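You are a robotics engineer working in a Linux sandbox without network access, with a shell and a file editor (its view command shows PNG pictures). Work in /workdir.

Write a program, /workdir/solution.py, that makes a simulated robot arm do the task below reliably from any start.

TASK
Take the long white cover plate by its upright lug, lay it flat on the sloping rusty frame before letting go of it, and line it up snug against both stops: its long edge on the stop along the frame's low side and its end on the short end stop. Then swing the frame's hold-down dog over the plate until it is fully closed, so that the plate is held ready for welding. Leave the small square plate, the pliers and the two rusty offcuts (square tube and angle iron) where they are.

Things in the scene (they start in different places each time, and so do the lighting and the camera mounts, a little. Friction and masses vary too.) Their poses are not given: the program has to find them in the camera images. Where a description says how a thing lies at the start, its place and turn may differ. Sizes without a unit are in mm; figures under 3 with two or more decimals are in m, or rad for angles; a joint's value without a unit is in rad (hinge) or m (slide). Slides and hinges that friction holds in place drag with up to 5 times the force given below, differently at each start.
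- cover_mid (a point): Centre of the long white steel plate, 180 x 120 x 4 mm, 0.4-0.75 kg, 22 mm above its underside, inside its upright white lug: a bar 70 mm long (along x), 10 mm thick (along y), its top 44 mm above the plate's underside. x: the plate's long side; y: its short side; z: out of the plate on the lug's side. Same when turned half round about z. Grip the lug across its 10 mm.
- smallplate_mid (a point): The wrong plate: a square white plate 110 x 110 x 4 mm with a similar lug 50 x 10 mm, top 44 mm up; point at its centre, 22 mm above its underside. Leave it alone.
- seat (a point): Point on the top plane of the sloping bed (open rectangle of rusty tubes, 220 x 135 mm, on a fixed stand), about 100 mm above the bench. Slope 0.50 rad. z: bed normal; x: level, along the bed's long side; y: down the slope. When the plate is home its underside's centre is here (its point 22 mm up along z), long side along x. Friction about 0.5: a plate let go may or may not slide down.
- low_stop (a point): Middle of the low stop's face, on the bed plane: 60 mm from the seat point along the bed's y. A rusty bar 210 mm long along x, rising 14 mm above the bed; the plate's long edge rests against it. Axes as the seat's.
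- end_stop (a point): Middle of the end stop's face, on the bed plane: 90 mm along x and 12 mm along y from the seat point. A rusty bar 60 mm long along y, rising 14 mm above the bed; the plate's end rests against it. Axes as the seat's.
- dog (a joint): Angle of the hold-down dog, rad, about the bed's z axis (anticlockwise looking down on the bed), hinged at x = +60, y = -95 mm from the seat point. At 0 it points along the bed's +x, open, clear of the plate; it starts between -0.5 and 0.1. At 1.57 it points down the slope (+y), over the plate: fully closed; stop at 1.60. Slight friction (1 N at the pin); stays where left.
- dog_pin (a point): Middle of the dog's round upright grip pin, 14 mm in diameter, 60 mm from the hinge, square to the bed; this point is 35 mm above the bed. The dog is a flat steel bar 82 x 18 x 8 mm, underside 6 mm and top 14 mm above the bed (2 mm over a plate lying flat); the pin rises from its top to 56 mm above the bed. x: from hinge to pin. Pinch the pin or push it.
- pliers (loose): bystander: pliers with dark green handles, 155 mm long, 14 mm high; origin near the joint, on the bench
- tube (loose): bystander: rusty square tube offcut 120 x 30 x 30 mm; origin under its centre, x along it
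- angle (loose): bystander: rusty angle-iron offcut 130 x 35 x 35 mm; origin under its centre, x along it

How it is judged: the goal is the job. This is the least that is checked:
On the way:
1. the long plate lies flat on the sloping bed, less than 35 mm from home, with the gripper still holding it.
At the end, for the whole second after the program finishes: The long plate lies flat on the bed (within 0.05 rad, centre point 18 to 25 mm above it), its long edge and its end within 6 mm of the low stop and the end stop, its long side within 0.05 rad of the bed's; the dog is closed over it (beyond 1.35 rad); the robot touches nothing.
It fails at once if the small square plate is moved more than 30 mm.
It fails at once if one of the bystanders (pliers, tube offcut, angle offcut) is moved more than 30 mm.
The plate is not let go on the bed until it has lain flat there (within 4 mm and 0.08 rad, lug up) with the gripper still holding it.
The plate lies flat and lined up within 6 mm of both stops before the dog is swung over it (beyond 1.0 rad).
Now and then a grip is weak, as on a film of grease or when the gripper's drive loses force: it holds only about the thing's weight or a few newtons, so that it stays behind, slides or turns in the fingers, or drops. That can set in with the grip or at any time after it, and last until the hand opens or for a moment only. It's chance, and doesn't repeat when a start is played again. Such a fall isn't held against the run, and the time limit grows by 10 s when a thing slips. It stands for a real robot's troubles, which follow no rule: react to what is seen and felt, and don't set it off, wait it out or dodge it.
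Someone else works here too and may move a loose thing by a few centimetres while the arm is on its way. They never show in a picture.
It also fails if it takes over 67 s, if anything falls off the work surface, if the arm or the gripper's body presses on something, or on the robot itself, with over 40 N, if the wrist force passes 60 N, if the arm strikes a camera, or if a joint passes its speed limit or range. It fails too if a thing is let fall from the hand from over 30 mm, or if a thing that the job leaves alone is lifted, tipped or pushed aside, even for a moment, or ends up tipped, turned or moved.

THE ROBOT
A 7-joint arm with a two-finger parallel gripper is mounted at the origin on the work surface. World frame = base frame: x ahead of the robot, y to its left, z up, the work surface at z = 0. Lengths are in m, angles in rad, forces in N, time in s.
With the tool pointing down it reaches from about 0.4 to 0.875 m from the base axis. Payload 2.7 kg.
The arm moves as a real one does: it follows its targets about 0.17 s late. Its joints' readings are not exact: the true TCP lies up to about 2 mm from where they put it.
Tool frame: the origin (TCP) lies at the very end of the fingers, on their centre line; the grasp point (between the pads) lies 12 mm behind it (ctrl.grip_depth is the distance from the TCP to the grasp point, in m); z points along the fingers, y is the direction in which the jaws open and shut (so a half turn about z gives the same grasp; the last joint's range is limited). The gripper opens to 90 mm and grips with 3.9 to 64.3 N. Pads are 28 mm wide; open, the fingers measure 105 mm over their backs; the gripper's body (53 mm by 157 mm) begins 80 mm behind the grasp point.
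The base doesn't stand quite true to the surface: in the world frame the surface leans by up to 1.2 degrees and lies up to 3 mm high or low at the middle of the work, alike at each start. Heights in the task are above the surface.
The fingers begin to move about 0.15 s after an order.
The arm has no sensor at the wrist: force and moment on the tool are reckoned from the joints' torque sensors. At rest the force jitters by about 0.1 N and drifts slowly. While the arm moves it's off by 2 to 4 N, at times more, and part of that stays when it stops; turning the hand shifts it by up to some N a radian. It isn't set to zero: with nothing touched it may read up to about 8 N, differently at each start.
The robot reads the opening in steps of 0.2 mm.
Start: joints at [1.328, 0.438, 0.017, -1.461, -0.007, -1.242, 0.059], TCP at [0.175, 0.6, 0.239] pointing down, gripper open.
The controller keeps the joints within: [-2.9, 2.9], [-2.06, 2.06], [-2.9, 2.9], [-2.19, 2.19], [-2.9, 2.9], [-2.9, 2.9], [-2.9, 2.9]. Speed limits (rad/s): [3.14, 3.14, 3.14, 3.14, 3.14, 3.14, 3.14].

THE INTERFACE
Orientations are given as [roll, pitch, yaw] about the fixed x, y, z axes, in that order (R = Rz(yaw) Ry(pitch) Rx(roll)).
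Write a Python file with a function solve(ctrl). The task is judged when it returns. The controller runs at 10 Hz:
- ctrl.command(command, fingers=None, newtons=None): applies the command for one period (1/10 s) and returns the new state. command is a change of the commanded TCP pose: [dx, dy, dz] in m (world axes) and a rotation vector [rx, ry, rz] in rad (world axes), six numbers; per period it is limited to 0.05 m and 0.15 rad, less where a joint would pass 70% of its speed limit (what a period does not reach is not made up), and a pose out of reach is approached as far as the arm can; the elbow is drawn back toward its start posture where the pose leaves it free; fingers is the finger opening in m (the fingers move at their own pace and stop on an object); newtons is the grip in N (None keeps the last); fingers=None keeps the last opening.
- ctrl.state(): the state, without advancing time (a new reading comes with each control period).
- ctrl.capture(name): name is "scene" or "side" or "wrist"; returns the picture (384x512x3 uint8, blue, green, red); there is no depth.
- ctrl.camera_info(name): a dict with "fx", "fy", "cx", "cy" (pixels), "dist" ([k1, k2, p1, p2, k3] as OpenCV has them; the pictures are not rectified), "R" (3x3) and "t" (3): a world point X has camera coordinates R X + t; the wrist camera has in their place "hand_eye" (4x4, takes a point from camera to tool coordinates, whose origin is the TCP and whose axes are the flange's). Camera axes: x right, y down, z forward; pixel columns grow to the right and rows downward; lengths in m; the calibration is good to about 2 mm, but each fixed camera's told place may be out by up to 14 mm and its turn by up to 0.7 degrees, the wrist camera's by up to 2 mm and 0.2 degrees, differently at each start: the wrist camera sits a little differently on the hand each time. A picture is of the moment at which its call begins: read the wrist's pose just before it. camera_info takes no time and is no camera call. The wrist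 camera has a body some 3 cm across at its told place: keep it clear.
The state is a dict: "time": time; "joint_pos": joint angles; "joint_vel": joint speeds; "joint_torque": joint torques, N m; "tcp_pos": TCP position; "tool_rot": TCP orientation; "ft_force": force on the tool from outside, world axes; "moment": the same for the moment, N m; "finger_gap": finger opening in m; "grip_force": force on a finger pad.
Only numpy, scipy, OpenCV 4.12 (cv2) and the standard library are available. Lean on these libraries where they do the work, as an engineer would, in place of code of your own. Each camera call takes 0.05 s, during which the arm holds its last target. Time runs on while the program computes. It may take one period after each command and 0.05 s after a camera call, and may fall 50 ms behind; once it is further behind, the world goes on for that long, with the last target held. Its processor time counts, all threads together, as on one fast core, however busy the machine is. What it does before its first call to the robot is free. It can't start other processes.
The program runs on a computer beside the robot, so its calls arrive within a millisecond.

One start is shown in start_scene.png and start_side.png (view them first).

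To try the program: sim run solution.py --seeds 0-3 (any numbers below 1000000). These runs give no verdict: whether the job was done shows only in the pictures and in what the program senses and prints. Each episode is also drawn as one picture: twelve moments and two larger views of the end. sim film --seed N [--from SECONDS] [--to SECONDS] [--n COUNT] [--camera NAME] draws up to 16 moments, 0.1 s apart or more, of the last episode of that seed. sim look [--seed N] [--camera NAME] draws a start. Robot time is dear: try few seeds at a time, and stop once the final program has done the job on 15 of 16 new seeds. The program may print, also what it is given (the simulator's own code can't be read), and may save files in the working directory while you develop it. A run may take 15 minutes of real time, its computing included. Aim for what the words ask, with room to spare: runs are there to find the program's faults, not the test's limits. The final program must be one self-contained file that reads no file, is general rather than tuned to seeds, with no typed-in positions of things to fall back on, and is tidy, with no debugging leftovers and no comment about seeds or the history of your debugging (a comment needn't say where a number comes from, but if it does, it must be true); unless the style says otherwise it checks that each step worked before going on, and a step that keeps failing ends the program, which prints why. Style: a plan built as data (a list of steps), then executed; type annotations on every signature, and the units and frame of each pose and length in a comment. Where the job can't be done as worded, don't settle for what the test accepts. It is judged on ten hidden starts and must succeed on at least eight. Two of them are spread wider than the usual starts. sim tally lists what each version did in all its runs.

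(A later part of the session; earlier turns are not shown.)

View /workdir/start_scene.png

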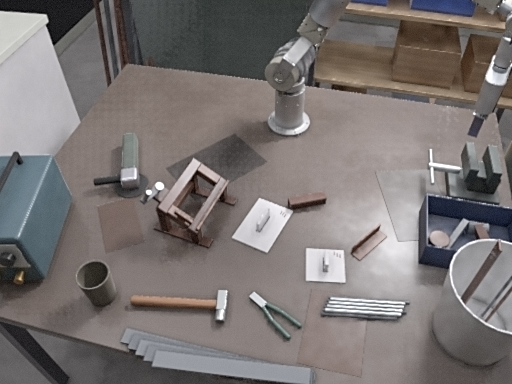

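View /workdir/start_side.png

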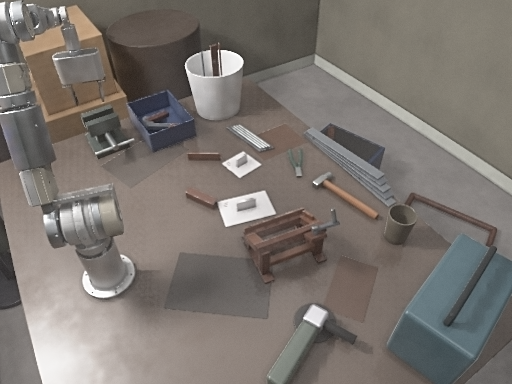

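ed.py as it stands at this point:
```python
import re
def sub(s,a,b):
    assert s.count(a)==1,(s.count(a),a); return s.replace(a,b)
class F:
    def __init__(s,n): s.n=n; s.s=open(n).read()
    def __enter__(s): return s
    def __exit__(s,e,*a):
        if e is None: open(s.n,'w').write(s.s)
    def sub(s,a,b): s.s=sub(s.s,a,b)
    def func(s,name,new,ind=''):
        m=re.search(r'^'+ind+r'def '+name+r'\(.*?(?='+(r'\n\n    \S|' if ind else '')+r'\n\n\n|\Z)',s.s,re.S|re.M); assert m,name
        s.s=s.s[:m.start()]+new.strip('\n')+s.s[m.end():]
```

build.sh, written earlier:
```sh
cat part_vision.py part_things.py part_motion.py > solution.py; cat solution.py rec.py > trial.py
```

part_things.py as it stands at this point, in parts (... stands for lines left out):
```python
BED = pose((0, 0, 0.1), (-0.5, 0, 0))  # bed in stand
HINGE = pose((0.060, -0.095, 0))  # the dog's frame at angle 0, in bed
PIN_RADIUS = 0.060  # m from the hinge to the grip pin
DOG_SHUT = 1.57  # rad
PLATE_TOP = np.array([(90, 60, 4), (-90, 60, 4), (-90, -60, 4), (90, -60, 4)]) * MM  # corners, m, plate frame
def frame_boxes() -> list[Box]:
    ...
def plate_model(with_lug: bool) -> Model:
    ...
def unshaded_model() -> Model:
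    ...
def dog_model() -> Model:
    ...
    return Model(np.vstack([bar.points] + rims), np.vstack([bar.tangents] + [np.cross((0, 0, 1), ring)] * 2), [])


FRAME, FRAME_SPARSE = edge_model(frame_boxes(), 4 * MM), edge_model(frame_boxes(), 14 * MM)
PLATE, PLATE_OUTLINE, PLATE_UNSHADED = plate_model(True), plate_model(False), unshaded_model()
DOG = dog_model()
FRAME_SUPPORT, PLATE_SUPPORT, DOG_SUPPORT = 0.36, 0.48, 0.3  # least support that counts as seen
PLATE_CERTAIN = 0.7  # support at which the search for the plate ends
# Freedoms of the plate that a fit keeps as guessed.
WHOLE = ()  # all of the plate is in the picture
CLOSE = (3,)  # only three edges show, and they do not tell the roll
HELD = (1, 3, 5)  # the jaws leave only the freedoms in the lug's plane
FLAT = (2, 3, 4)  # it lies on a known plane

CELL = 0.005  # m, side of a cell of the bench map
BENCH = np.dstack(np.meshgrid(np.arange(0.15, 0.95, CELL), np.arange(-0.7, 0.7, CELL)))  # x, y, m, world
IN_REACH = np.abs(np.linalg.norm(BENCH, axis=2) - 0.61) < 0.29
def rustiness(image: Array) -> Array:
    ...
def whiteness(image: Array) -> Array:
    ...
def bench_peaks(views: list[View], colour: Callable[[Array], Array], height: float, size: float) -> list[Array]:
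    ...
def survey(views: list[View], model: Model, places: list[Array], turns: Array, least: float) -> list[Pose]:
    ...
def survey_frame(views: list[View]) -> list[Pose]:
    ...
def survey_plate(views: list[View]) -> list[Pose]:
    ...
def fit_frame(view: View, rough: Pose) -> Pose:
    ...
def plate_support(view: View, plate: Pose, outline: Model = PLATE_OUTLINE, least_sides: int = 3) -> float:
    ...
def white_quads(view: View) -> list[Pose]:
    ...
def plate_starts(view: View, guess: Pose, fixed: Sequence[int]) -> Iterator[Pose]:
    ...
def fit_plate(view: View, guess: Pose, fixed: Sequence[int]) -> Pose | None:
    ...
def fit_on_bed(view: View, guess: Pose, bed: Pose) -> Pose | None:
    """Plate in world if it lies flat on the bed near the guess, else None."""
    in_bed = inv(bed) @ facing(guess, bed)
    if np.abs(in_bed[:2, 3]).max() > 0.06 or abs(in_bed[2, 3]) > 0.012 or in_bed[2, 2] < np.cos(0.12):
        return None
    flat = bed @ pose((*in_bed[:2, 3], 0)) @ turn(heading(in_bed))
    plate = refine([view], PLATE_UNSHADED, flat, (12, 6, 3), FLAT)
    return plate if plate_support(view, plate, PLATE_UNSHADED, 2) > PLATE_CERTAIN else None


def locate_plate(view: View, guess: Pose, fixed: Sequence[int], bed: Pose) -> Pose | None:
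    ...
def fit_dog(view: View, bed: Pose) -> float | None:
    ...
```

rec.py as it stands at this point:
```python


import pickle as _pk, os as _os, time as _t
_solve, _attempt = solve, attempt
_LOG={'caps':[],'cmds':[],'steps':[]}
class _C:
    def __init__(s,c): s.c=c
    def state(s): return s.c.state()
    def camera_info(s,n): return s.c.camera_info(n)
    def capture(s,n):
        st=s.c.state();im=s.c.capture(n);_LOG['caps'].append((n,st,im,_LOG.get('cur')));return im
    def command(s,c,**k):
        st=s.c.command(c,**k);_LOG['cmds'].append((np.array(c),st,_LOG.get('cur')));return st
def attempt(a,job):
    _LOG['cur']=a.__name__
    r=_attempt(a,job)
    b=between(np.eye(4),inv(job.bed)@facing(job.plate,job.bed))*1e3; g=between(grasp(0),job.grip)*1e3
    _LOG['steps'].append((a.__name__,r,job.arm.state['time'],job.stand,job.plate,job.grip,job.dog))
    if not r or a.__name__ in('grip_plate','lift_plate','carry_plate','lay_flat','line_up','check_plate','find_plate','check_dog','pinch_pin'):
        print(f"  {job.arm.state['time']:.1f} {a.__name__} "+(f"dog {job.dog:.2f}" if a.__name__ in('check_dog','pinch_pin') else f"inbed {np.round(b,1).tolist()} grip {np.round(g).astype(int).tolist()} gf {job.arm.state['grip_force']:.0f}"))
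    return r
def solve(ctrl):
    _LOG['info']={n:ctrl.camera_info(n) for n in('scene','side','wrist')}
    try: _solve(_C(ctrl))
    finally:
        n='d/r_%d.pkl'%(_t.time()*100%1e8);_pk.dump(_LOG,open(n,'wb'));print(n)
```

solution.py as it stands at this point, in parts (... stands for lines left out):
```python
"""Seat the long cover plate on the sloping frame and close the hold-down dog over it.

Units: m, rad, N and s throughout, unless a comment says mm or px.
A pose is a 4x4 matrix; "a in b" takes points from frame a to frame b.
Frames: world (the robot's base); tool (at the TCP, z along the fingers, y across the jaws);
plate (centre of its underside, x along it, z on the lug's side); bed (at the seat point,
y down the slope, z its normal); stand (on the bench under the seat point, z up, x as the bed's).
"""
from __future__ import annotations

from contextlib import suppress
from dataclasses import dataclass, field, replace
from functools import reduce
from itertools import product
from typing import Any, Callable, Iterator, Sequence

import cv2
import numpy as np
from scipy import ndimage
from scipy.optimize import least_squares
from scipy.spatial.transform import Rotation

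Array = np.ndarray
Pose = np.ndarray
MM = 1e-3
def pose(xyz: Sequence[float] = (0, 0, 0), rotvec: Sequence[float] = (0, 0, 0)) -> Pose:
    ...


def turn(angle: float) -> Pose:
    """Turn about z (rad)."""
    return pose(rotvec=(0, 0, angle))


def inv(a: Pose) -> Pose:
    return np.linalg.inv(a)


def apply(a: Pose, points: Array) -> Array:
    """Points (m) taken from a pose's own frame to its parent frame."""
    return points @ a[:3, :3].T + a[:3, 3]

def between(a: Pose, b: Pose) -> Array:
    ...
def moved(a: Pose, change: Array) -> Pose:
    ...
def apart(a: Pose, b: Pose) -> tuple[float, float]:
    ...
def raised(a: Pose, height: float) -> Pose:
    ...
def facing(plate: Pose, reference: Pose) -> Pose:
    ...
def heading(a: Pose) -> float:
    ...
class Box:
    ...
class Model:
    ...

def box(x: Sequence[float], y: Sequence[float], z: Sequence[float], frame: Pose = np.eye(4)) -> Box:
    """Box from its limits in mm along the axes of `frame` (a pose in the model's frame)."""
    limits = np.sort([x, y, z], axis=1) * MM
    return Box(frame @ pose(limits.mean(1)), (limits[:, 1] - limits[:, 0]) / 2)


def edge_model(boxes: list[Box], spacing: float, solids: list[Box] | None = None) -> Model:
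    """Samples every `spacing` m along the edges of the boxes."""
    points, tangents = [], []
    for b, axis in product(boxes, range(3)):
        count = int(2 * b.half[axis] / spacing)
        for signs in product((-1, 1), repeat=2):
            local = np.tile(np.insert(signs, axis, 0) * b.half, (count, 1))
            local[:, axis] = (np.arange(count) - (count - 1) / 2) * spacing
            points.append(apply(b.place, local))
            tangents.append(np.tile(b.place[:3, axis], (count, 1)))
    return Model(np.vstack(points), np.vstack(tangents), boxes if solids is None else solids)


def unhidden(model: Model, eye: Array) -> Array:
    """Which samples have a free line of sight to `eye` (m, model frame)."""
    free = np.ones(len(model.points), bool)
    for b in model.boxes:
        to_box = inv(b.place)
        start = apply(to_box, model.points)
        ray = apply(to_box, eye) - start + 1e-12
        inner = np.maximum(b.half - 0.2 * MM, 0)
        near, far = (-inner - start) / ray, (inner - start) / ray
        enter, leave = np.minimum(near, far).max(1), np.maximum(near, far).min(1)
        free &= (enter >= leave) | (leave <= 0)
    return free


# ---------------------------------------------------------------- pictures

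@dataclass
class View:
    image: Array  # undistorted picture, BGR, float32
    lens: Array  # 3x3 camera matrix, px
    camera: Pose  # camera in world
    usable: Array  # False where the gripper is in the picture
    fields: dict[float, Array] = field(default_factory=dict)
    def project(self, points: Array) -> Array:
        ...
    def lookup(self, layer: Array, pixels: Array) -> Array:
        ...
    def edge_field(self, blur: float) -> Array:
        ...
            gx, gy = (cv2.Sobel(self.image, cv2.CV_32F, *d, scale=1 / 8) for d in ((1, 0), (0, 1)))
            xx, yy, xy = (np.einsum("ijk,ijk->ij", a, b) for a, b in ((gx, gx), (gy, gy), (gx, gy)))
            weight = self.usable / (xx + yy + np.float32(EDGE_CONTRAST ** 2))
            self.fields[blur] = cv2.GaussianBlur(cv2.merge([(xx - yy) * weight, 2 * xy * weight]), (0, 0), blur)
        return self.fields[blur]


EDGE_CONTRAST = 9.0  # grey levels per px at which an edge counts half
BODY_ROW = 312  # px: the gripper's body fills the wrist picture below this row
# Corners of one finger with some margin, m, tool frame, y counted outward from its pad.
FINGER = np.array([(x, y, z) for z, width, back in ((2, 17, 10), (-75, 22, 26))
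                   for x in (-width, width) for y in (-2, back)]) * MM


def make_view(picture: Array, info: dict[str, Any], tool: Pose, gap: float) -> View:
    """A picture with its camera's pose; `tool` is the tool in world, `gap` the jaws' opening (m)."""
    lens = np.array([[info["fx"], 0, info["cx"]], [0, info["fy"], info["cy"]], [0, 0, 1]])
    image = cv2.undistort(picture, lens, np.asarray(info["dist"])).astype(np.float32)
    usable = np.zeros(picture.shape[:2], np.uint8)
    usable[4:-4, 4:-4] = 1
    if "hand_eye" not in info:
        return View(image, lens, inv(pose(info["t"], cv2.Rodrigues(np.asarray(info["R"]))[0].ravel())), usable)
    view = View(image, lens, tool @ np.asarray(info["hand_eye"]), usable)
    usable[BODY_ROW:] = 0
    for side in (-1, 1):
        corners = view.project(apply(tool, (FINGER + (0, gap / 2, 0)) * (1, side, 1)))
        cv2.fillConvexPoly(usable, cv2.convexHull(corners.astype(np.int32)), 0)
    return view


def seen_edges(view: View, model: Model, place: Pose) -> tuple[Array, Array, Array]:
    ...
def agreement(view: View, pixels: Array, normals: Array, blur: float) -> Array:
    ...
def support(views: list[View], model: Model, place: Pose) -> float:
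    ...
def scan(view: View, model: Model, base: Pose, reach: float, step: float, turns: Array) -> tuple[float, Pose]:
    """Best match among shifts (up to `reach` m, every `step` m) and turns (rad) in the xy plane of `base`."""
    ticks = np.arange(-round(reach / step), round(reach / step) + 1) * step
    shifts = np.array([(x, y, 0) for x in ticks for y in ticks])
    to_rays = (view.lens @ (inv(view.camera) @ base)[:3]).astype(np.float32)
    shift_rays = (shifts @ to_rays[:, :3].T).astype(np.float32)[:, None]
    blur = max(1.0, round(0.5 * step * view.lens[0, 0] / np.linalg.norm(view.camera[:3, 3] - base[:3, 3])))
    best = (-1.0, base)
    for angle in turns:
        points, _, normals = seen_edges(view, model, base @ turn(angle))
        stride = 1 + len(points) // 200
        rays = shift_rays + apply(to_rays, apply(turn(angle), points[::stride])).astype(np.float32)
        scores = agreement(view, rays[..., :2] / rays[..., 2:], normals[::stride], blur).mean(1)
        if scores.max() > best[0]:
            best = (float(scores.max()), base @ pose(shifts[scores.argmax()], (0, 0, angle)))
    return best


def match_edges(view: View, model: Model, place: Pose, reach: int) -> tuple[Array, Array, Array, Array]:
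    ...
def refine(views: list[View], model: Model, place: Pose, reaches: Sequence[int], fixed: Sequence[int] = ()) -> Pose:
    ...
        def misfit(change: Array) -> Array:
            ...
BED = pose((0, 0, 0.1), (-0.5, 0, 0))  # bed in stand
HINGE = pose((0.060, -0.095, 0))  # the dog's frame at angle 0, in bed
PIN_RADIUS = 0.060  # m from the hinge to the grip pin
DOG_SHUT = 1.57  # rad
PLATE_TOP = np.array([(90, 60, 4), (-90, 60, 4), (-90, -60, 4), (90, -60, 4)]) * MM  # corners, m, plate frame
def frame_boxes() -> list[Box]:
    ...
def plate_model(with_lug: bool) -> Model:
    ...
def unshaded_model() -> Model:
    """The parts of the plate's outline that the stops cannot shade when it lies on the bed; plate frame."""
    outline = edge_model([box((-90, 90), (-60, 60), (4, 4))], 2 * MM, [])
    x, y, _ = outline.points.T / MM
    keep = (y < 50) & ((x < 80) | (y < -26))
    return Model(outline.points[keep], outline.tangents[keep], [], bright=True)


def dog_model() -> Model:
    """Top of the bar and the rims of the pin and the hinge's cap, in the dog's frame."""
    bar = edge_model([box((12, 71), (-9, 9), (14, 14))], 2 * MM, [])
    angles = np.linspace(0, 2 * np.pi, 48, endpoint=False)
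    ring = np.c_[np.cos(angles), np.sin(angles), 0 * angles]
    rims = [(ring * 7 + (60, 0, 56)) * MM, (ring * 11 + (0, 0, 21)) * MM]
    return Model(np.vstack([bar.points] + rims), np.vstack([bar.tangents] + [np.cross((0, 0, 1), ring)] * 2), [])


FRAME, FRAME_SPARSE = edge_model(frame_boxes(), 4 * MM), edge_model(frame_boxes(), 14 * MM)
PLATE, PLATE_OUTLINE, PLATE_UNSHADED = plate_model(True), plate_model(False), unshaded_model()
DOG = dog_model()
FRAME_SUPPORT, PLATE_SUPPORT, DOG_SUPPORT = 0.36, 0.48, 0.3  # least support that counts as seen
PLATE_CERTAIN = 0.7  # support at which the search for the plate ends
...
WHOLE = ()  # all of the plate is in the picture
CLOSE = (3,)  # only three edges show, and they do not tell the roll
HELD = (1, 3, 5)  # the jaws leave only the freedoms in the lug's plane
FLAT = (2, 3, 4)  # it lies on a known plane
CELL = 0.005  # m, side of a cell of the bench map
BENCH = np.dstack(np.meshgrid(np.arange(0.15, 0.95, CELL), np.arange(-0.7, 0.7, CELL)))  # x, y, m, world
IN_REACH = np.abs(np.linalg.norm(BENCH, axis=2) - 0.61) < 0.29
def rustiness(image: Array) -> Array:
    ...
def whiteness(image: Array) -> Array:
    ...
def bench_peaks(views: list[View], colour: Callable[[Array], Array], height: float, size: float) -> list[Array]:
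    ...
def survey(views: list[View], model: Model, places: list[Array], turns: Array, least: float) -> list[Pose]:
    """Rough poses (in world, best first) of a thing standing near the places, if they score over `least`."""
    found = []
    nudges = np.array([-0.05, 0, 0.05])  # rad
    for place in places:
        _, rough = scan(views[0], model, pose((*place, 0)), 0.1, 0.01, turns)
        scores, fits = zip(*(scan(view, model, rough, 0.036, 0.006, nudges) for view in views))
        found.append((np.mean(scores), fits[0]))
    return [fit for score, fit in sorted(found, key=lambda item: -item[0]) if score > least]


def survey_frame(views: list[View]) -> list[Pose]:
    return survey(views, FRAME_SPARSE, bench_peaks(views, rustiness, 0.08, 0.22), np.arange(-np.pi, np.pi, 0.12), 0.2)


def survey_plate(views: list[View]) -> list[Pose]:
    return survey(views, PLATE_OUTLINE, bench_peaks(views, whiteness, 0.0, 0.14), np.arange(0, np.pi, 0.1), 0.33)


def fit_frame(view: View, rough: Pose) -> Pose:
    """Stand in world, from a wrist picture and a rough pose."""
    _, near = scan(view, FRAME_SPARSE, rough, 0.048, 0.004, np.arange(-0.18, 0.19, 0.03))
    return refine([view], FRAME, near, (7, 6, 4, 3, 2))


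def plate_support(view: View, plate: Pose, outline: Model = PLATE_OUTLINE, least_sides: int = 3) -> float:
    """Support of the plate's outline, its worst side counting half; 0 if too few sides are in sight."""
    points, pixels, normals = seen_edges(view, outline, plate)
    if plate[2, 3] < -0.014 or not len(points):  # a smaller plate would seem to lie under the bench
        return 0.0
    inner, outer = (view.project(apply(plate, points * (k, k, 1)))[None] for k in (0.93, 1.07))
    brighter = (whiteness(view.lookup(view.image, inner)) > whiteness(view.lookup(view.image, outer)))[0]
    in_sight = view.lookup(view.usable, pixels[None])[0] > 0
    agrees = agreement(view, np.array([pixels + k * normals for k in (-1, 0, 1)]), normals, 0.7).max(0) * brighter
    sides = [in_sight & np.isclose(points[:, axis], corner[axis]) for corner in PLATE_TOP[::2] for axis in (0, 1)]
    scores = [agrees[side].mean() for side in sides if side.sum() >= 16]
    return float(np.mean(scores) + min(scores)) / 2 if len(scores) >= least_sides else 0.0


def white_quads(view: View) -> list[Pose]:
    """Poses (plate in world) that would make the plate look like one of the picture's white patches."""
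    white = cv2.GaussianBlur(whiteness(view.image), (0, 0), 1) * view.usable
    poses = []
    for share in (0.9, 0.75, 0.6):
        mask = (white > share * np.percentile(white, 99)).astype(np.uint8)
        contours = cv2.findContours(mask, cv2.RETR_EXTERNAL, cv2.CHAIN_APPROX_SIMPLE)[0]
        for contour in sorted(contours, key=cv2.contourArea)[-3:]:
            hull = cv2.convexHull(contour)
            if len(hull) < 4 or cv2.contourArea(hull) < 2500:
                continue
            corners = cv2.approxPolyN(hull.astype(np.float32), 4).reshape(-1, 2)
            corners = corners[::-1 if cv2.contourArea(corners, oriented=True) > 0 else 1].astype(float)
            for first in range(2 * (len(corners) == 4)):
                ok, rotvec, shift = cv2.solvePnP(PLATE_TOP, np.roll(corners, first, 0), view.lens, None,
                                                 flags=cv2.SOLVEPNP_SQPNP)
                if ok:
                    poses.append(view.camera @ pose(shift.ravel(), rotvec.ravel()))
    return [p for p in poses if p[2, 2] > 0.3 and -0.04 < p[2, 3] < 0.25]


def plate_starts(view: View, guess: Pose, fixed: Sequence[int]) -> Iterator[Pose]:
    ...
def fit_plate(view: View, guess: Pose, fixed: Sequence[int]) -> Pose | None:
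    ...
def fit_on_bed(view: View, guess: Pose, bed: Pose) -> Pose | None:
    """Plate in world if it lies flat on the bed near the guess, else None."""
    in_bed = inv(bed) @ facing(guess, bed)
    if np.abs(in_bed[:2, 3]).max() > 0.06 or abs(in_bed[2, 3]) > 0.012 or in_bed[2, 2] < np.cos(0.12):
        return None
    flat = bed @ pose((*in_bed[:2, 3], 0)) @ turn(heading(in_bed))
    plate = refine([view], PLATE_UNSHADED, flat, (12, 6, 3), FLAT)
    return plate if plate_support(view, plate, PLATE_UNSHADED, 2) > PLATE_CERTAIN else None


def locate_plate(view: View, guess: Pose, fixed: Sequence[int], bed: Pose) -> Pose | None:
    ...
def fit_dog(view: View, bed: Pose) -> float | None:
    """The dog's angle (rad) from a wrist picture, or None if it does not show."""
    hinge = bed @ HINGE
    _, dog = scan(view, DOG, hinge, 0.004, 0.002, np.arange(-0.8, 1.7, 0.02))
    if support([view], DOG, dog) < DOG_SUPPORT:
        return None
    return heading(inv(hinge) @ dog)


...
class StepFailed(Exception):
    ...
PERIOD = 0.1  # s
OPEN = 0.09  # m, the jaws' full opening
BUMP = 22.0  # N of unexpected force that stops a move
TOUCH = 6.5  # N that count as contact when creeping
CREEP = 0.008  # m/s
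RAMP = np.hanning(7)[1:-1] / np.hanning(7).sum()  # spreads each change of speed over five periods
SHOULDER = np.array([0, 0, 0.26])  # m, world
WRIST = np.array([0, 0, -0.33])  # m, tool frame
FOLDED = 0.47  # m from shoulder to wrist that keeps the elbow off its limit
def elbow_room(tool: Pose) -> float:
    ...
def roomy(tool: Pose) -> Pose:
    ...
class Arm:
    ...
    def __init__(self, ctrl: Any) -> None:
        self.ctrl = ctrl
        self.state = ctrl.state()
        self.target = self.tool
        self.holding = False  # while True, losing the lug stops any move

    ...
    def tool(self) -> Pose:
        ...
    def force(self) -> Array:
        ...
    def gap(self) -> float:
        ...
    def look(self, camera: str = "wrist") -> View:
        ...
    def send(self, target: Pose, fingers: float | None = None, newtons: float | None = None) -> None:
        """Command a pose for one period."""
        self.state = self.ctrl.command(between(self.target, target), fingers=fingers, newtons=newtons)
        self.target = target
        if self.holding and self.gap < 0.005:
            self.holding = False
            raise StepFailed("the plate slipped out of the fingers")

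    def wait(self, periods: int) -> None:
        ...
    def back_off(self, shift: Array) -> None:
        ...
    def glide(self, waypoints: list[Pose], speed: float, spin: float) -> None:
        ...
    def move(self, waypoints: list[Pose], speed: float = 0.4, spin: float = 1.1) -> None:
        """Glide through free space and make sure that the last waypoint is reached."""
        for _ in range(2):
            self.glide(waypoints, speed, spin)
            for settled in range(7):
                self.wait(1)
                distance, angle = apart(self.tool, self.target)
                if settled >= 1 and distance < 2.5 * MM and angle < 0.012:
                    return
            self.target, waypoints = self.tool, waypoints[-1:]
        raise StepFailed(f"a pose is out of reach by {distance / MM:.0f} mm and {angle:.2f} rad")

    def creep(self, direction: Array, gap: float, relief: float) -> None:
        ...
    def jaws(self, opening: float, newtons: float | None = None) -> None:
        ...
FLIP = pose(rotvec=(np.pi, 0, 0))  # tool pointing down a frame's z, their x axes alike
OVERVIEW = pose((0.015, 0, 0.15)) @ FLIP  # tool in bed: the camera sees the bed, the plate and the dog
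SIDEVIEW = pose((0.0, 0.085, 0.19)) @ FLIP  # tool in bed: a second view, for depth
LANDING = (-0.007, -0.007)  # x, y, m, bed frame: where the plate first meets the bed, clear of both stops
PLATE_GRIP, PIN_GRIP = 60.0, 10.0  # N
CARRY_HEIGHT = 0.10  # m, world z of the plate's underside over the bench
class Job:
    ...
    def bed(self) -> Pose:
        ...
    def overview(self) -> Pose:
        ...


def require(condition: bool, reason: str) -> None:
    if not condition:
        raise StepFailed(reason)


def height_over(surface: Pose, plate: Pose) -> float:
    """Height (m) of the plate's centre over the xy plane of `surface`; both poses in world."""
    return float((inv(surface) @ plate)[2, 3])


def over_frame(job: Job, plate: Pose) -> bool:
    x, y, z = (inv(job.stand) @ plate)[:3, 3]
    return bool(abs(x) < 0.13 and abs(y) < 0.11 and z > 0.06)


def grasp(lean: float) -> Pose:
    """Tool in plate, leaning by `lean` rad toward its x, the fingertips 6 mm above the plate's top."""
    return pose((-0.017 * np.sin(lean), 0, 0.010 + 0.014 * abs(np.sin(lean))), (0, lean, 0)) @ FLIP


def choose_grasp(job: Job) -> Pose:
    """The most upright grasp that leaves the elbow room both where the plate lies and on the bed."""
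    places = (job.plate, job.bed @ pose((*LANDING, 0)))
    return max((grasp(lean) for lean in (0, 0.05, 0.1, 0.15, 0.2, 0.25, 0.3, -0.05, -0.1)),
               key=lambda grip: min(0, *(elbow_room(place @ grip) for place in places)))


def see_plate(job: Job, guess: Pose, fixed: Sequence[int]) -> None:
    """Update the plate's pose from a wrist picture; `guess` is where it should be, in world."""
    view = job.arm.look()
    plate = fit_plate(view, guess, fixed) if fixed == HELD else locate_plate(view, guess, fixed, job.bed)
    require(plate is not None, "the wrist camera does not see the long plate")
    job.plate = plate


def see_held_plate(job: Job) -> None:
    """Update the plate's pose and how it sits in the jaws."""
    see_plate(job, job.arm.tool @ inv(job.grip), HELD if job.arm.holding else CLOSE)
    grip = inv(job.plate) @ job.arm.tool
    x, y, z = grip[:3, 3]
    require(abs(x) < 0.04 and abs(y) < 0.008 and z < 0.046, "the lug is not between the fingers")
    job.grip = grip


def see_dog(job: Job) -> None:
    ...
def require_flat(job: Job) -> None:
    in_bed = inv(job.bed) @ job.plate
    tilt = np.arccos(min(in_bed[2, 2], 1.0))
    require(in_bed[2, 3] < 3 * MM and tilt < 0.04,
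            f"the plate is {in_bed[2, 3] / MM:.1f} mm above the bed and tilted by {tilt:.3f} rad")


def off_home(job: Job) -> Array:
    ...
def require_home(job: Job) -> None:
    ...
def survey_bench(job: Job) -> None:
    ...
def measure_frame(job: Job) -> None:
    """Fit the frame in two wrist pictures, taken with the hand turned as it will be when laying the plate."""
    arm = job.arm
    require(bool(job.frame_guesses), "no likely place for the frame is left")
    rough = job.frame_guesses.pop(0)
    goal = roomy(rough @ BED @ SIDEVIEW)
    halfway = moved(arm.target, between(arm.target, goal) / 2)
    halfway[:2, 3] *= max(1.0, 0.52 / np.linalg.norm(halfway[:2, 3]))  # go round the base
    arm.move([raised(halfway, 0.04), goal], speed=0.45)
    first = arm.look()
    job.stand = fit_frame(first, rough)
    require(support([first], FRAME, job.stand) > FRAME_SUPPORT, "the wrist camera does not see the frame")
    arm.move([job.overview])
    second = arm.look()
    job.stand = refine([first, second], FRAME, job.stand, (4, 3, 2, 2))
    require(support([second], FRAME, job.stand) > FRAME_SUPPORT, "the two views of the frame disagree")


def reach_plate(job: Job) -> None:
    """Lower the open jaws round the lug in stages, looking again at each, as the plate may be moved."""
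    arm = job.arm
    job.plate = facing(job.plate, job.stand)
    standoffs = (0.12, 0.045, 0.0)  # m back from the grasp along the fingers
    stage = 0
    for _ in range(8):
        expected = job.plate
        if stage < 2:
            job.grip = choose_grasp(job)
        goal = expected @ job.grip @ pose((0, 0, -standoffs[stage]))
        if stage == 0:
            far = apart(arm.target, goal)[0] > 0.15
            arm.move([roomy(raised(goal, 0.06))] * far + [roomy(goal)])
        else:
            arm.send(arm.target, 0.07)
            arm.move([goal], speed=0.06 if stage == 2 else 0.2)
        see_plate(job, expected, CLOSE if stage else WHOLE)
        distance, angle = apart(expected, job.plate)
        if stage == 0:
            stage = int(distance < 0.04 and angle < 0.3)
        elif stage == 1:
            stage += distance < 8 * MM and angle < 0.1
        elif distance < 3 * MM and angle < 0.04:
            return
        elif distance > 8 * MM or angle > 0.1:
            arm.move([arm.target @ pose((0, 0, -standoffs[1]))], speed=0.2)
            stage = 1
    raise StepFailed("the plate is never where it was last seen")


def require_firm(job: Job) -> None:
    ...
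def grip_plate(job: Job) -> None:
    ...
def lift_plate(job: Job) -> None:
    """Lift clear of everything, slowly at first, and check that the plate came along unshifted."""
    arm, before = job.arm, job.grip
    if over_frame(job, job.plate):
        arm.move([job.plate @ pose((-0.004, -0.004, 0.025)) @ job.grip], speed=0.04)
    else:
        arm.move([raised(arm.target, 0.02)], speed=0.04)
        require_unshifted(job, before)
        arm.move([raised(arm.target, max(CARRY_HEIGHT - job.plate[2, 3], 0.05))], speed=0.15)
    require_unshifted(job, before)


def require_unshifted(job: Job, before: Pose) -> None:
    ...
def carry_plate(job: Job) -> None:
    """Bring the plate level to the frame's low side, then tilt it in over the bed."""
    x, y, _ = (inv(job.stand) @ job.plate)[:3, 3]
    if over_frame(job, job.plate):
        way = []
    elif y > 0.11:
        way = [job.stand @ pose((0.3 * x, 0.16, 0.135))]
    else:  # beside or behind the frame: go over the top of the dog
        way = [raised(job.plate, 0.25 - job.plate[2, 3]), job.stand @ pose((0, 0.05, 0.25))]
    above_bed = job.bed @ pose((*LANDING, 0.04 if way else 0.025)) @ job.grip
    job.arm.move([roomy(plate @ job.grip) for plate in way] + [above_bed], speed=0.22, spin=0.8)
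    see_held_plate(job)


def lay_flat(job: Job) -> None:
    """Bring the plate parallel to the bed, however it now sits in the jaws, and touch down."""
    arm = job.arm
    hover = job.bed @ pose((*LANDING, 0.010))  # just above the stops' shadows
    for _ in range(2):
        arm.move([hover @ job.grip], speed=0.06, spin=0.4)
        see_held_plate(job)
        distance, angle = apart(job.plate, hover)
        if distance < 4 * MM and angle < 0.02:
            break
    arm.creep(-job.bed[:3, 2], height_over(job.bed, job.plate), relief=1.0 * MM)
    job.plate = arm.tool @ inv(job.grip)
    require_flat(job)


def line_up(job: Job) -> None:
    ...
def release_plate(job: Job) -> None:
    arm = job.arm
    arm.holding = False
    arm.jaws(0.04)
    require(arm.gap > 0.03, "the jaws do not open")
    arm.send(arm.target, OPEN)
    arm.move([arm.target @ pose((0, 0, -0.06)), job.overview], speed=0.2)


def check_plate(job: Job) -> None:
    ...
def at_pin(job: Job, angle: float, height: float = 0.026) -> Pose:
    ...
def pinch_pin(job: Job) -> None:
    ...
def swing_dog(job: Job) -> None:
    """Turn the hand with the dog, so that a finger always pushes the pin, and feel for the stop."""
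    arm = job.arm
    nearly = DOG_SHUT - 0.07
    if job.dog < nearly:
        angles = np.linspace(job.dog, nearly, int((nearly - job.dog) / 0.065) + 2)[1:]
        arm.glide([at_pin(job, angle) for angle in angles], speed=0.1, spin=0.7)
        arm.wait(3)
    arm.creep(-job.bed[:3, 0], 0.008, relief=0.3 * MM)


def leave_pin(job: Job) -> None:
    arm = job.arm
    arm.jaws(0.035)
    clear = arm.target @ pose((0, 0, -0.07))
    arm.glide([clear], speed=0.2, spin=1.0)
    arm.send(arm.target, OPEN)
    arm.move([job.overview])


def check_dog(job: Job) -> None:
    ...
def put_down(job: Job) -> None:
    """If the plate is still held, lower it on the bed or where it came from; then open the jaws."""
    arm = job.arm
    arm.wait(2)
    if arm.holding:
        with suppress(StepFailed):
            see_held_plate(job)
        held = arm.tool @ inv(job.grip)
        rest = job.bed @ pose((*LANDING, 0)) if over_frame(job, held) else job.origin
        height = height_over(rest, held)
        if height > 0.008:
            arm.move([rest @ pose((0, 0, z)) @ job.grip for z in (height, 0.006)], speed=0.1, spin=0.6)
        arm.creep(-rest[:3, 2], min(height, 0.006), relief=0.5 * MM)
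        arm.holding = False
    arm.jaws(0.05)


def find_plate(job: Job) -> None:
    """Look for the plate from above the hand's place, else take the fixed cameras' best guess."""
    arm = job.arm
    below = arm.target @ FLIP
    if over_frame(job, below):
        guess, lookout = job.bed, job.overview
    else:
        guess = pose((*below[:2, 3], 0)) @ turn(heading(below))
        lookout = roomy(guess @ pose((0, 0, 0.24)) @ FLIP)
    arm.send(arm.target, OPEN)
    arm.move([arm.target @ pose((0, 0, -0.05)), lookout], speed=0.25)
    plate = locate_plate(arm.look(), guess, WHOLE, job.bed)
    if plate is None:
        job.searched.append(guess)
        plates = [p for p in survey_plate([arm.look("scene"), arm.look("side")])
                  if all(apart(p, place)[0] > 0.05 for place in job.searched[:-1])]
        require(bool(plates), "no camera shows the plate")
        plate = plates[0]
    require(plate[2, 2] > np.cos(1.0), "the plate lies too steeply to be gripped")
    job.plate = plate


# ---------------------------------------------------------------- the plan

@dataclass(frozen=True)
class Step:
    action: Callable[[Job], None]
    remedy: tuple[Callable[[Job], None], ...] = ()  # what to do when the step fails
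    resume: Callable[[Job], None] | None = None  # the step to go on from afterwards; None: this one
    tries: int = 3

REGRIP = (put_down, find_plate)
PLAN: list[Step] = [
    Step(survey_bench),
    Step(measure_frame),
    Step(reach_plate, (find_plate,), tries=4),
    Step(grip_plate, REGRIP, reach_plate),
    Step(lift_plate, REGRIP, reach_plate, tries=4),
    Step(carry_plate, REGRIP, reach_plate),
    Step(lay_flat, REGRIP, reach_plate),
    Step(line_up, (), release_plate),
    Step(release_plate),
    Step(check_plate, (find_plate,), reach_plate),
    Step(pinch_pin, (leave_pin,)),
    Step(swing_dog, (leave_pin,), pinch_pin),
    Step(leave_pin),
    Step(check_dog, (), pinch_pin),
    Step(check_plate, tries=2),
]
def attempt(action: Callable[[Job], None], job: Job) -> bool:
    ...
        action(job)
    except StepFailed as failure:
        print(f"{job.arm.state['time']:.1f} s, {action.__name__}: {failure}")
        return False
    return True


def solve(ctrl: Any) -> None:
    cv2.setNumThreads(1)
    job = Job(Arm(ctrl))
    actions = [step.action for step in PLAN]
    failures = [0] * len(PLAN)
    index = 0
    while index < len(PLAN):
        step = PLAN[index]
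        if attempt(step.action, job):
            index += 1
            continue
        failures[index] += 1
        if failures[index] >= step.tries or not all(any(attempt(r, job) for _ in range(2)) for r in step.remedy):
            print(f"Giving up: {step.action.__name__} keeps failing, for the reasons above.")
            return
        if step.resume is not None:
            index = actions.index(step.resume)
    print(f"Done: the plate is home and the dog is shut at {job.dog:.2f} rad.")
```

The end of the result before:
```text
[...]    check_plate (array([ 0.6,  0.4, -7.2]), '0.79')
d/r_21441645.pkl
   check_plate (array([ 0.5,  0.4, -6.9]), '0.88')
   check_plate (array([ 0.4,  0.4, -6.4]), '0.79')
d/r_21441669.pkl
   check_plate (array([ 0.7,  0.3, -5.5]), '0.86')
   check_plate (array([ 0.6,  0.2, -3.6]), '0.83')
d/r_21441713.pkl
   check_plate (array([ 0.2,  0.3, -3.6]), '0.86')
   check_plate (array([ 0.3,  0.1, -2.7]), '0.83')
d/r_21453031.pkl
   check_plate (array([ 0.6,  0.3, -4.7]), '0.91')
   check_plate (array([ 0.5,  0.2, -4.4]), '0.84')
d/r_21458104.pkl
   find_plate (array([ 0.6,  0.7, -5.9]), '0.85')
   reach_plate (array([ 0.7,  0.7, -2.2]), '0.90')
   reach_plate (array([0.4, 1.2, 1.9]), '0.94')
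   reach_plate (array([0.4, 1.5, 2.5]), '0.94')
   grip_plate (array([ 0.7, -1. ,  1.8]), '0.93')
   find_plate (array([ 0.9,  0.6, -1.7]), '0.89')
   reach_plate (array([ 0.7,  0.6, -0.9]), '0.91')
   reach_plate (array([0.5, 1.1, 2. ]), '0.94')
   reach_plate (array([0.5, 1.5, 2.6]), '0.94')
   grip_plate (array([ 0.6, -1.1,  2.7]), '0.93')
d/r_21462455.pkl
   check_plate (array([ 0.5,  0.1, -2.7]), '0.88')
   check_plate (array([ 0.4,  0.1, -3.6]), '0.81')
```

```bash
cd /workdir; python3 - <<'E'
from ed import F
with F('part_things.py') as f:
    f.sub("np.cos(0.12)","np.cos(0.07)"); f.sub("PLATE_CERTAIN = 0.7","PLATE_CERTAIN = 0.68")
E
sed -i "s/'grip_plate','lift_plate','carry_plate','lay_flat'/'lift_plate','carry_plate','lay_flat'/" rec.py; sh build.sh; sim run trial.py --seeds 2,4,5,7,10,11
```

```text
seed 2: ran (39.71 s, 1.41 s of it while the program computed)
  peaks (forces smoothed over 0.04 s; joint_speed as a share of its limit): {'wrist_N': 17.89, 'joint_speed': 0.35}; upsets: ['cover was moved 19 mm at 6.1 s']
  printed:
      13.2 lift_plate inbed [54.9, 285.4, 153.2, 479.3, 167.3, -662.4] grip [0, 2, 0, 0, -11, 1] gf 60
      15.6 carry_plate inbed [-6.1, -7.9, 42.3, 0.2, -1.1, -1.9] grip [0, 2, 0, 0, -13, 1] gf 60
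      19.0 lay_flat inbed [-6.8, -6.0, -0.3, 0.9, -2.8, 1.7] grip [0, 2, 0, 0, -12, 1] gf 60
      23.8 line_up inbed [0.6, 1.5, -0.4, -0.1, 4.6, 1.0] grip [0, 2, 0, 0, -12, 1] gf 60
      26.0 check_plate inbed [0.5, 0.6, -0.0, 0.0, 0.0, -2.0] grip [0, 2, 0, 0, -12, 1] gf 0
      30.1 pinch_pin dog 0.02
      38.3 check_dog dog 1.60
      38.4 check_plate inbed [0.7, 0.5, -0.0, -0.0, 0.0, -3.5] grip [0, 2, 0, 0, -12, 1] gf 0
    Done: the plate is home and the dog is shut at 1.60 rad.
    d/r_21474408.pkl
seed 4: ran (41.92 s, 1.42 s of it while the program computed)
  peaks (forces smoothed over 0.04 s; joint_speed as a share of its limit): {'wrist_N': 16.5, 'joint_speed': 0.34}
  printed:
      13.8 lift_plate inbed [45.9, 490.1, 266.1, 443.6, -260.7, 1016.3] grip [0, 2, 0, 0, -8, -2] gf 60
      17.3 carry_plate inbed [-7.0, -7.8, 42.0, -1.3, 0.1, -1.6] grip [0, 2, 0, 0, -11, -2] gf 60
      20.6 lay_flat inbed [-6.1, -5.8, -0.2, -0.5, -2.8, 3.0] grip [0, 2, 0, 0, -10, -2] gf 60
      25.5 line_up inbed [0.7, 1.0, 0.0, 0.2, -2.4, 0.8] grip [0, 2, 0, 0, -10, -2] gf 60
      27.7 check_plate inbed [0.4, 0.1, -0.0, -0.0, -0.0, -3.4] grip [0, 2, 0, 0, -10, -2] gf 0
      31.6 pinch_pin dog -0.20
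      40.5 check_dog dog 1.60
      40.6 check_plate inbed [0.6, 0.1, 0.0, -0.0, -0.0, -4.7] grip [0, 2, 0, 0, -10, -2] gf 0
    Done: the plate is home and the dog is shut at 1.60 rad.
    d/r_21474554.pkl
seed 5: ran (39.07 s, 1.17 s of it while the program computed)
  peaks (forces smoothed over 0.04 s; joint_speed as a share of its limit): {'wrist_N': 15.22, 'joint_speed': 0.36}
  printed:
      12.5 lift_plate inbed [1.1, 185.6, 99.0, 447.8, -233.2, 923.6] grip [-1, 2, 2, 0, 87, 1] gf 60
      15.3 carry_plate inbed [-6.3, -7.3, 41.6, 1.2, -2.5, -1.9] grip [-1, 2, 2, 0, 87, 1] gf 60
      18.6 lay_flat inbed [-6.6, -6.2, -0.5, 0.2, -3.8, 1.6] grip [-1, 2, 2, 0, 89, 1] gf 60
      23.2 line_up inbed [0.4, 1.6, -0.4, -0.6, 2.0, 0.0] grip [-1, 2, 2, 0, 89, 1] gf 60
      25.3 check_plate inbed [0.7, 0.4, 0.0, 0.0, 0.0, -6.4] grip [-1, 2, 2, 0, 89, 1] gf 0
      29.1 pinch_pin dog 0.04
      37.7 check_dog dog 1.60
      37.7 check_plate inbed [0.7, 0.4, -0.0, 0.0, 0.0, -4.9] grip [-1, 2, 2, 0, 89, 1] gf 0
    Done: the plate is home and the dog is shut at 1.60 rad.
    d/r_21474308.pkl
seed 7: ran (39.01 s, 1.41 s of it while the program computed)
  peaks (forces smoothed over 0.04 s; joint_speed as a share of its limit): {'wrist_N': 12.31, 'joint_speed': 0.35}
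  printed:
      12.6 lift_plate inbed [218.8, 259.4, 144.7, 500.6, 119.6, -492.3] grip [-1, 2, -1, 0, -9, -3] gf 60
      15.2 carry_plate inbed [-5.9, -6.7, 42.1, 2.6, -7.9, -0.7] grip [-1, 2, -1, 0, -5, -3] gf 60
      18.4 lay_flat inbed [-7.6, -6.3, 0.8, 0.9, -0.7, 1.6] grip [-1, 2, -2, 0, -6, -3] gf 60
      22.9 line_up inbed [1.3, 0.7, 1.2, 1.3, -2.0, -2.2] grip [-1, 2, -2, 0, -6, -3] gf 60
      25.2 check_plate inbed [0.3, -0.0, -0.0, -0.0, 0.0, -1.8] grip [-1, 2, -2, 0, -6, -3] gf 0
      29.0 pinch_pin dog -0.18
      37.6 check_dog dog 1.60
      37.7 check_plate inbed [0.3, -0.1, 0.0, -0.0, 0.0, -2.9] grip [-1, 2, -2, 0, -6, -3] gf 0
    Done: the plate is home and the dog is shut at 1.60 rad.
    d/r_21474444.pkl
seed 10: ran (39.91 s, 1.31 s of it while the program computed)
  peaks (forces smoothed over 0.04 s; joint_speed as a share of its limit): {'wrist_N': 19.69, 'joint_speed': 0.34}
  printed:
      13.4 lift_plate inbed [12.5, 406.5, 222.2, 487.7, 123.5, -535.0] grip [0, 1, 0, 0, -8, 0] gf 60
      16.3 carry_plate inbed [-6.2, -7.0, 42.1, 1.5, -4.5, -0.8] grip [0, 1, 0, 0, -7, 0] gf 60
      19.6 lay_flat inbed [-6.2, -7.1, -0.0, -0.4, -4.1, 0.9] grip [0, 1, 0, 0, -6, 0] gf 60
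      24.4 line_up inbed [0.2, 0.9, 0.0, -0.0, 3.0, -0.9] grip [0, 1, 0, 0, -6, 0] gf 60
      26.6 check_plate inbed [0.6, 0.2, -0.0, 0.0, 0.0, -7.2] grip [0, 1, 0, 0, -6, 0] gf 0
      30.4 pinch_pin dog 0.10
      38.5 check_dog dog 1.60
      38.6 check_plate inbed [0.6, 0.1, -0.0, 0.0, -0.0, -5.8] grip [0, 1, 0, 0, -6, 0] gf 0
    Done: the plate is home and the dog is shut at 1.60 rad.
    d/r_21477737.pkl
seed 11: ran (39.29 s, 1.29 s of it while the program computed)
  peaks (forces smoothed over 0.04 s; joint_speed as a share of its limit): {'wrist_N': 20.03, 'joint_speed': 0.36}
  printed:
      12.9 lift_plate inbed [-13.9, 304.7, 163.3, 495.5, 16.9, -82.2] grip [-2, 3, 2, 0, 93, -1] gf 60
      15.3 carry_plate inbed [-6.6, -7.4, 42.2, 2.6, -2.8, -2.0] grip [-2, 3, 2, 0, 93, -1] gf 60
      18.7 lay_flat inbed [-6.8, -7.0, -0.4, -0.7, -2.0, 0.2] grip [-2, 3, 2, 0, 94, -1] gf 60
      23.2 line_up inbed [0.3, 1.5, -0.4, -0.6, 2.8, 0.4] grip [-2, 3, 2, 0, 94, -1] gf 60
      25.4 check_plate inbed [0.3, 0.4, 0.0, -0.0, -0.0, -6.6] grip [-2, 3, 2, 0, 94, -1] gf 0
      29.4 pinch_pin dog -0.12
      37.9 check_dog dog 1.60
      37.9 check_plate inbed [0.5, 0.1, -0.0, -0.0, -0.0, -3.9] grip [-2, 3, 2, 0, 94, -1] gf 0
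    Done: the plate is home and the dog is shut at 1.60 rad.
    d/r_21477990.pkl
seed 2 drawn, picture: /workdir/pics/film_19_2.png
seed 4 drawn, picture: /workdir/pics/film_19_4.png
seed 5 drawn, picture: /workdir/pics/film_19_5.png
seed 7 drawn, picture: /workdir/pics/film_19_7.png
seed 10 drawn, picture: /workdir/pics/film_19_10.png
seed 11 drawn, picture: /workdir/pics/film_19_11.png
6 run
```

```bash
cd /workdir; python3 - <<'E'
from ed import F
with F('part_vision.py') as f:
    f.sub("from itertools import product\n","from itertools import product\nfrom operator import itemgetter\n")
    f.sub("def inv(a: Pose) -> Pose:\n","def inv(a: Pose) -> Pose:\n    \"\"\"The parent frame in the pose's own frame.\"\"\"\n")
    a=f.s.index("EDGE_CONTRAST = ");b=f.s.index("def make_view");c=f.s[a:b];f.s=f.s[:a]+f.s[b:]
    f.sub("- pictures\n\n","- pictures\n\n"+c)
    f.sub("    fields: dict[float, Array] = field(default_factory=dict)","    fields: dict[float, Array] = field(default_factory=dict)  # edge fields by their blur, px")
    f.sub("solids: list[Box] | None = None) -> Model:\n    \"\"\"Samples every `spacing` m along the edges of the boxes.","solids: list[Box] | None = None) -> Model:\n    \"\"\"Samples every `spacing` m along the edges of the boxes; `solids` (default: the boxes) hide them.")
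    f.sub('''    """Best match among shifts (up to `reach` m, every `step` m) and turns (rad) in the xy plane of `base`."""''','''    """Score and pose (model in world) of the best match in the xy plane of `base` (in world).

    Shifts of up to `reach` m, every `step` m, are tried with each of the turns (rad).
    """''')
with F('part_things.py') as f:
    f.sub("key=lambda item: -item[0])","key=itemgetter(0), reverse=True)")
    f.sub("< 0.29\n","< 0.29  # 0.32 to 0.90 m from the base's axis\n")
    f.sub("def survey_frame(views: list[View]) -> list[Pose]:\n",'def survey_frame(views: list[View]) -> list[Pose]:\n    """Rough candidates for the stand in world, best first."""\n')
    f.sub("def survey_plate(views: list[View]) -> list[Pose]:\n",'def survey_plate(views: list[View]) -> list[Pose]:\n    """Rough candidates for the plate in world, lying on the bench, best first."""\n')
    f.sub("from a wrist picture and a rough pose.","from a wrist picture and a rough pose of it in world.")
    f.sub('''    """Support of the plate's outline, its worst side counting half; 0 if too few sides are in sight."""''','''    """Support of the outline of a plate (in world), its worst side counting half; 0 if too few sides show."""''')
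    f.sub("  # a smaller plate would seem to lie under the bench","  # m, world: a smaller plate would seem to lie under the bench")
    f.sub("if p[2, 2] > 0.3 and -0.04 < p[2, 3] < 0.25]","if p[2, 2] > 0.3 and -0.04 < p[2, 3] < 0.25]  # lug up; height in m, world")
    f.sub("    keep = (y < 50) & ((x < 80) | (y < -26))","    keep = (y < 50) & ((x < 80) | (y < -26))  # mm")
    f.sub("flat on the bed near the guess, else None.","flat on the bed near the guess, else None; all poses in world.")
    f.sub("The dog's angle (rad) from a wrist picture, or None","The dog's angle (rad) from a wrist picture and the bed in world, or None")
    f.sub("cap, in the dog's frame.","cap; sizes in mm, dog's frame.")
with F('part_motion.py') as f:
    f.sub("        self.target = self.tool\n","        self.target = self.tool  # commanded tool in world\n")
    f.sub('"""Command a pose for one period."""','"""Command a pose (tool in world) for one period, and the jaws\' opening (m) and grip (N) if given."""')
    f.sub("if self.holding and self.gap < 0.005:","if self.holding and self.gap < 5 * MM:")
    f.sub("the last waypoint is reached.","the last waypoint (tool in world) is reached.")
    f.func('choose_grasp','''
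def choose_grasp(job: Job) -> Pose:
    """The most upright grasp (tool in plate) that leaves the elbow room where the plate lies and on the bed."""
    places = (job.plate, job.bed @ pose((*LANDING, 0)))  # plate in world

    def room(grip: Pose) -> float:
        return min(0.0, *(elbow_room(place @ grip) for place in places))

    return max((grasp(lean) for lean in (0, 0.05, 0.1, 0.15, 0.2, 0.25, 0.3, -0.05, -0.1)), key=room)
''')
    f.sub("def over_frame(job: Job, plate: Pose) -> bool:\n    x, y, z = (inv(job.stand) @ plate)[:3, 3]\n",'def over_frame(job: Job, plate: Pose) -> bool:\n    """Whether a plate (in world) is on or above the bed."""\n    x, y, z = (inv(job.stand) @ plate)[:3, 3]  # m, stand frame\n')
    f.sub("    x, y, z = grip[:3, 3]\n","    x, y, z = grip[:3, 3]  # TCP, m, plate frame\n")
    f.sub("    x, y, _ = (inv(job.stand) @ job.plate)[:3, 3]\n","    x, y, _ = (inv(job.stand) @ job.plate)[:3, 3]  # m, stand frame\n")
    f.sub("        way = []\n","        way = []  # plate in world\n")
    f.sub("0.04 if way else 0.025)) @ job.grip\n","0.04 if way else 0.025)) @ job.grip  # tool in world\n")
    f.sub("# just above the stops' shadows","# plate in world, just above the stops' shadows")
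    f.sub("    goal = roomy(rough @ BED @ SIDEVIEW)\n","    goal = roomy(rough @ BED @ SIDEVIEW)  # tool in world\n")
    f.sub("    rough = job.frame_guesses.pop(0)\n","    rough = job.frame_guesses.pop(0)  # stand in world\n")
    f.sub("  # go round the base","  # m from the base's axis: go round it")
    f.sub("        expected = job.plate\n","        expected = job.plate  # in world\n")
    f.sub("-standoffs[stage]))\n","-standoffs[stage]))  # tool in world\n")
    f.sub("            stage += distance < 8 * MM and angle < 0.1","            stage = 2 if distance < 8 * MM and angle < 0.1 else 1")
    f.sub("            stage = int(distance < 0.04 and angle < 0.3)","            stage = 1 if distance < 0.04 and angle < 0.3 else 0")
    f.sub("            arm.move([roomy(raised(goal, 0.06))] * far + [roomy(goal)])","            arm.move([roomy(raised(goal, 0.06)), roomy(goal)] if far else [roomy(goal)])")
    f.sub("    arm, before = job.arm, job.grip\n","    arm, before = job.arm, job.grip  # tool in plate\n")
    f.sub("0.025)) @ job.grip], speed=0.04)","0.025)) @ job.grip], speed=0.04)  # m, plate frame: off the stops")
    f.sub("    arm.move([arm.target @ pose((0, 0, -0.06)), job.overview], speed=0.2)","    arm.move([withdrawn(arm.target, 0.06), job.overview], speed=0.2)")
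    f.sub("    clear = arm.target @ pose((0, 0, -0.07))\n    arm.glide([clear]","    arm.glide([withdrawn(arm.target, 0.07)]")
    f.sub("arm.target @ pose((0, 0, -0.05))","withdrawn(arm.target, 0.05)")
    f.sub("arm.target @ pose((0, 0, -standoffs[1]))","withdrawn(arm.target, standoffs[1])")
    f.sub("expected @ job.grip @ pose((0, 0, -standoffs[stage]))","withdrawn(expected @ job.grip, standoffs[stage])")
    f.sub("def height_over(",'''def withdrawn(tool: Pose, distance: float) -> Pose:
    """The tool pose (in world) drawn back along the fingers by `distance` m."""
    return tool @ pose((0, 0, -distance))


def height_over(''')
    f.sub("        held = arm.tool @ inv(job.grip)\n","        held = arm.tool @ inv(job.grip)  # plate in world, as is `rest`\n")
    f.sub("    below = arm.target @ FLIP\n","    below = arm.target @ FLIP  # in world, as are the guess (a plate) and the lookout (the tool)\n")
    f.sub("    nearly = DOG_SHUT - 0.07\n","    nearly = DOG_SHUT - 0.07  # rad\n")
    f.sub("y down the slope, z its normal)","y down the slope, z its normal)") if False else None
    f.sub("    in_bed = inv(job.bed) @ job.plate\n","    in_bed = inv(job.bed) @ job.plate  # plate in bed\n")
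    f.sub('''        if failures[index] >= step.tries or not all(any(attempt(r, job) for _ in range(2)) for r in step.remedy):
''','''        if failures[index] >= step.tries or not recover(step, job):
''')
    f.sub("def solve(ctrl: Any) -> None:\n",'''def recover(step: Step, job: Job) -> bool:
    """Run a failed step's remedies, giving each a second chance."""
    return all(attempt(remedy, job) or attempt(remedy, job) for remedy in step.remedy)


def solve(ctrl: Any) -> None:
    """Execute the plan."""
''')
    f.sub("    tries: int = 3\n","    tries: int = 3  # failures of this step at which the program gives up\n")
E
sh build.sh; awk 'length>120' solution.py
mk(){ (cat trial.py; echo "STEP='$2'; COND=lambda p:$3"; cat inj.py | sed "s/\['left'\]=4/['left']=$4/"; echo "$5") > $1; }
mk drop_a.py lift_plate "True" 8 "FOLDED=0.56"; mk drop_b.py line_up "p[0]>-1" 25 "";mk drop_c.py carry_plate "p[1]<0.36" 4 ""
sim run drop_a.py --seeds 5; sim run drop_b.py --seeds 2; sim run drop_c.py --seeds 4
```

```text
seed 5: ran (49.23 s, 1.27 s of it while the program computed)
  peaks (forces smoothed over 0.04 s; joint_speed as a share of its limit): {'wrist_N': 17.26, 'joint_speed': 0.35}
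  printed:
    INJECT 10.175 [-0.0025597   0.20809521  0.01180505]
    11.4 s, lift_plate: the plate shifted in the fingers by 19 mm and 0.00 rad
      11.4 lift_plate inbed [1.2, 234.6, 11.1, 446.1, -240.3, 924.8] grip [-5, 2, 24, 0, 294, 1] gf 60
      15.1 find_plate inbed [2.7, 234.6, 11.2, 449.2, -248.6, 922.5] grip [-5, 2, 24, 0, 294, 1] gf 0
      22.4 lift_plate inbed [3.7, 185.9, 98.9, 448.9, -240.5, 924.0] grip [-6, 2, 5, 0, 294, 1] gf 60
      25.1 carry_plate inbed [-7.0, -8.2, 42.1, -0.8, -1.1, -3.5] grip [-5, 2, 5, 0, 292, 1] gf 60
      28.5 lay_flat inbed [-6.1, -6.3, -0.3, -1.3, -4.3, 2.5] grip [-5, 2, 5, 0, 294, 1] gf 60
      33.3 line_up inbed [-0.2, 1.2, -0.0, -1.9, 2.2, 1.7] grip [-5, 2, 5, 0, 294, 1] gf 60
      35.5 check_plate inbed [0.1, -0.0, 0.0, -0.0, 0.0, -2.2] grip [-5, 2, 5, 0, 294, 1] gf 0
      39.2 pinch_pin dog 0.04
      47.8 check_dog dog 1.60
      47.9 check_plate inbed [0.0, -0.1, 0.0, 0.0, -0.0, -2.7] grip [-5, 2, 5, 0, 294, 1] gf 0
    Done: the plate is home and the dog is shut at 1.60 rad.
    d/r_21487458.pkl
seed 5 drawn, picture: /workdir/pics/film_20_5.png
1 run
seed 2: ran (38.94 s, 1.44 s of it while the program computed)
  peaks (forces smoothed over 0.04 s; joint_speed as a share of its limit): {'wrist_N': 17.28, 'joint_speed': 0.36}; upsets: ['cover was moved 19 mm at 6.3 s']
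  printed:
      13.3 lift_plate inbed [55.8, 285.3, 151.7, 474.2, 169.3, -665.7] grip [0, 2, 0, 0, -11, 1] gf 60
      15.7 carry_plate inbed [-6.0, -7.8, 42.3, 0.3, -1.1, -1.6] grip [0, 2, 0, 0, -13, 1] gf 60
      19.0 lay_flat inbed [-6.8, -6.0, 0.0, 0.9, -2.4, 1.9] grip [0, 2, 0, 0, -13, 1] gf 60
    INJECT 19.0417 [-0.00716441  0.00132613  0.11028676]
      23.5 line_up inbed [4.0, 1.7, 1.6, -1.9, -1.3, 2.0] grip [0, 2, 0, 0, -13, 1] gf 60
      25.6 check_plate inbed [-0.4, 0.6, -0.0, -0.0, -0.0, -2.9] grip [0, 2, 0, 0, -13, 1] gf 0
      29.4 pinch_pin dog 0.02
      37.5 check_dog dog 1.60
      37.6 check_plate inbed [-0.4, 0.6, -0.0, -0.0, -0.0, -5.9] grip [0, 2, 0, 0, -13, 1] gf 0
    Done: the plate is home and the dog is shut at 1.60 rad.
    d/r_21490920.pkl
seed 2 drawn, picture: /workdir/pics/film_21_2.png
1 run
seed 4: ran (32.36 s, 4.86 s of it while the program computed)
  peaks (forces smoothed over 0.04 s; joint_speed as a share of its limit): {'wrist_N': 6.33, 'joint_speed': 0.26}
  printed:
      13.8 lift_plate inbed [46.0, 490.1, 266.1, 443.4, -260.2, 1016.4] grip [0, 2, 0, 0, -7, -2] gf 60
    INJECT 15.2333 [0.02756643 0.34075545 0.12978934]
    15.9 s, carry_plate: the plate slipped out of the fingers
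      15.9 carry_plate inbed [46.0, 490.1, 266.1, 443.4, -260.2, 1016.4] grip [0, 2, 0, 0, -7, -2] gf 0
      18.1 find_plate inbed [18.5, 218.0, 116.5, 131.0, 0.3, 212.4] grip [0, 2, 0, 0, -7, -2] gf 0
    19.5 s, reach_plate: the wrist camera does not see the long plate
      19.5 reach_plate inbed [18.5, 218.0, 116.5, 131.0, 0.3, 212.4] grip [0, 0, 0, 0, 0, 0] gf 0
      21.5 find_plate inbed [24.1, 244.4, 129.0, -130.3, 33.9, 336.5] grip [0, 0, 0, 0, 0, 0] gf 0
    23.1 s, reach_plate: the wrist camera does not see the long plate
      23.1 reach_plate inbed [24.1, 244.4, 129.0, -130.3, 33.9, 336.5] grip [0, 0, 0, 0, 0, 0] gf 0
      25.2 find_plate inbed [29.4, 280.2, 61.7, 452.2, 170.4, 329.9] grip [0, 0, 0, 0, 0, 0] gf 0
    26.8 s, reach_plate: the wrist camera does not see the long plate
      26.8 reach_plate inbed [29.4, 280.2, 61.7, 452.2, 170.4, 329.9] grip [0, 0, 0, 0, 0, 0] gf 0
      29.1 find_plate inbed [10.6, 284.3, 37.9, 500.8, -83.5, 293.8] grip [0, 0, 0, 0, 0, 0] gf 0
    30.6 s, reach_plate: the wrist camera does not see the long plate
      30.6 reach_plate inbed [10.6, 284.3, 37.9, 500.8, -83.5, 293.8] grip [0, 0, 0, 0, 0, 0] gf 0
    Giving up: reach_plate keeps failing, for the reasons above.
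    d/r_21494193.pkl
seed 4 drawn, picture: /workdir/pics/film_22_4.png
1 run
```

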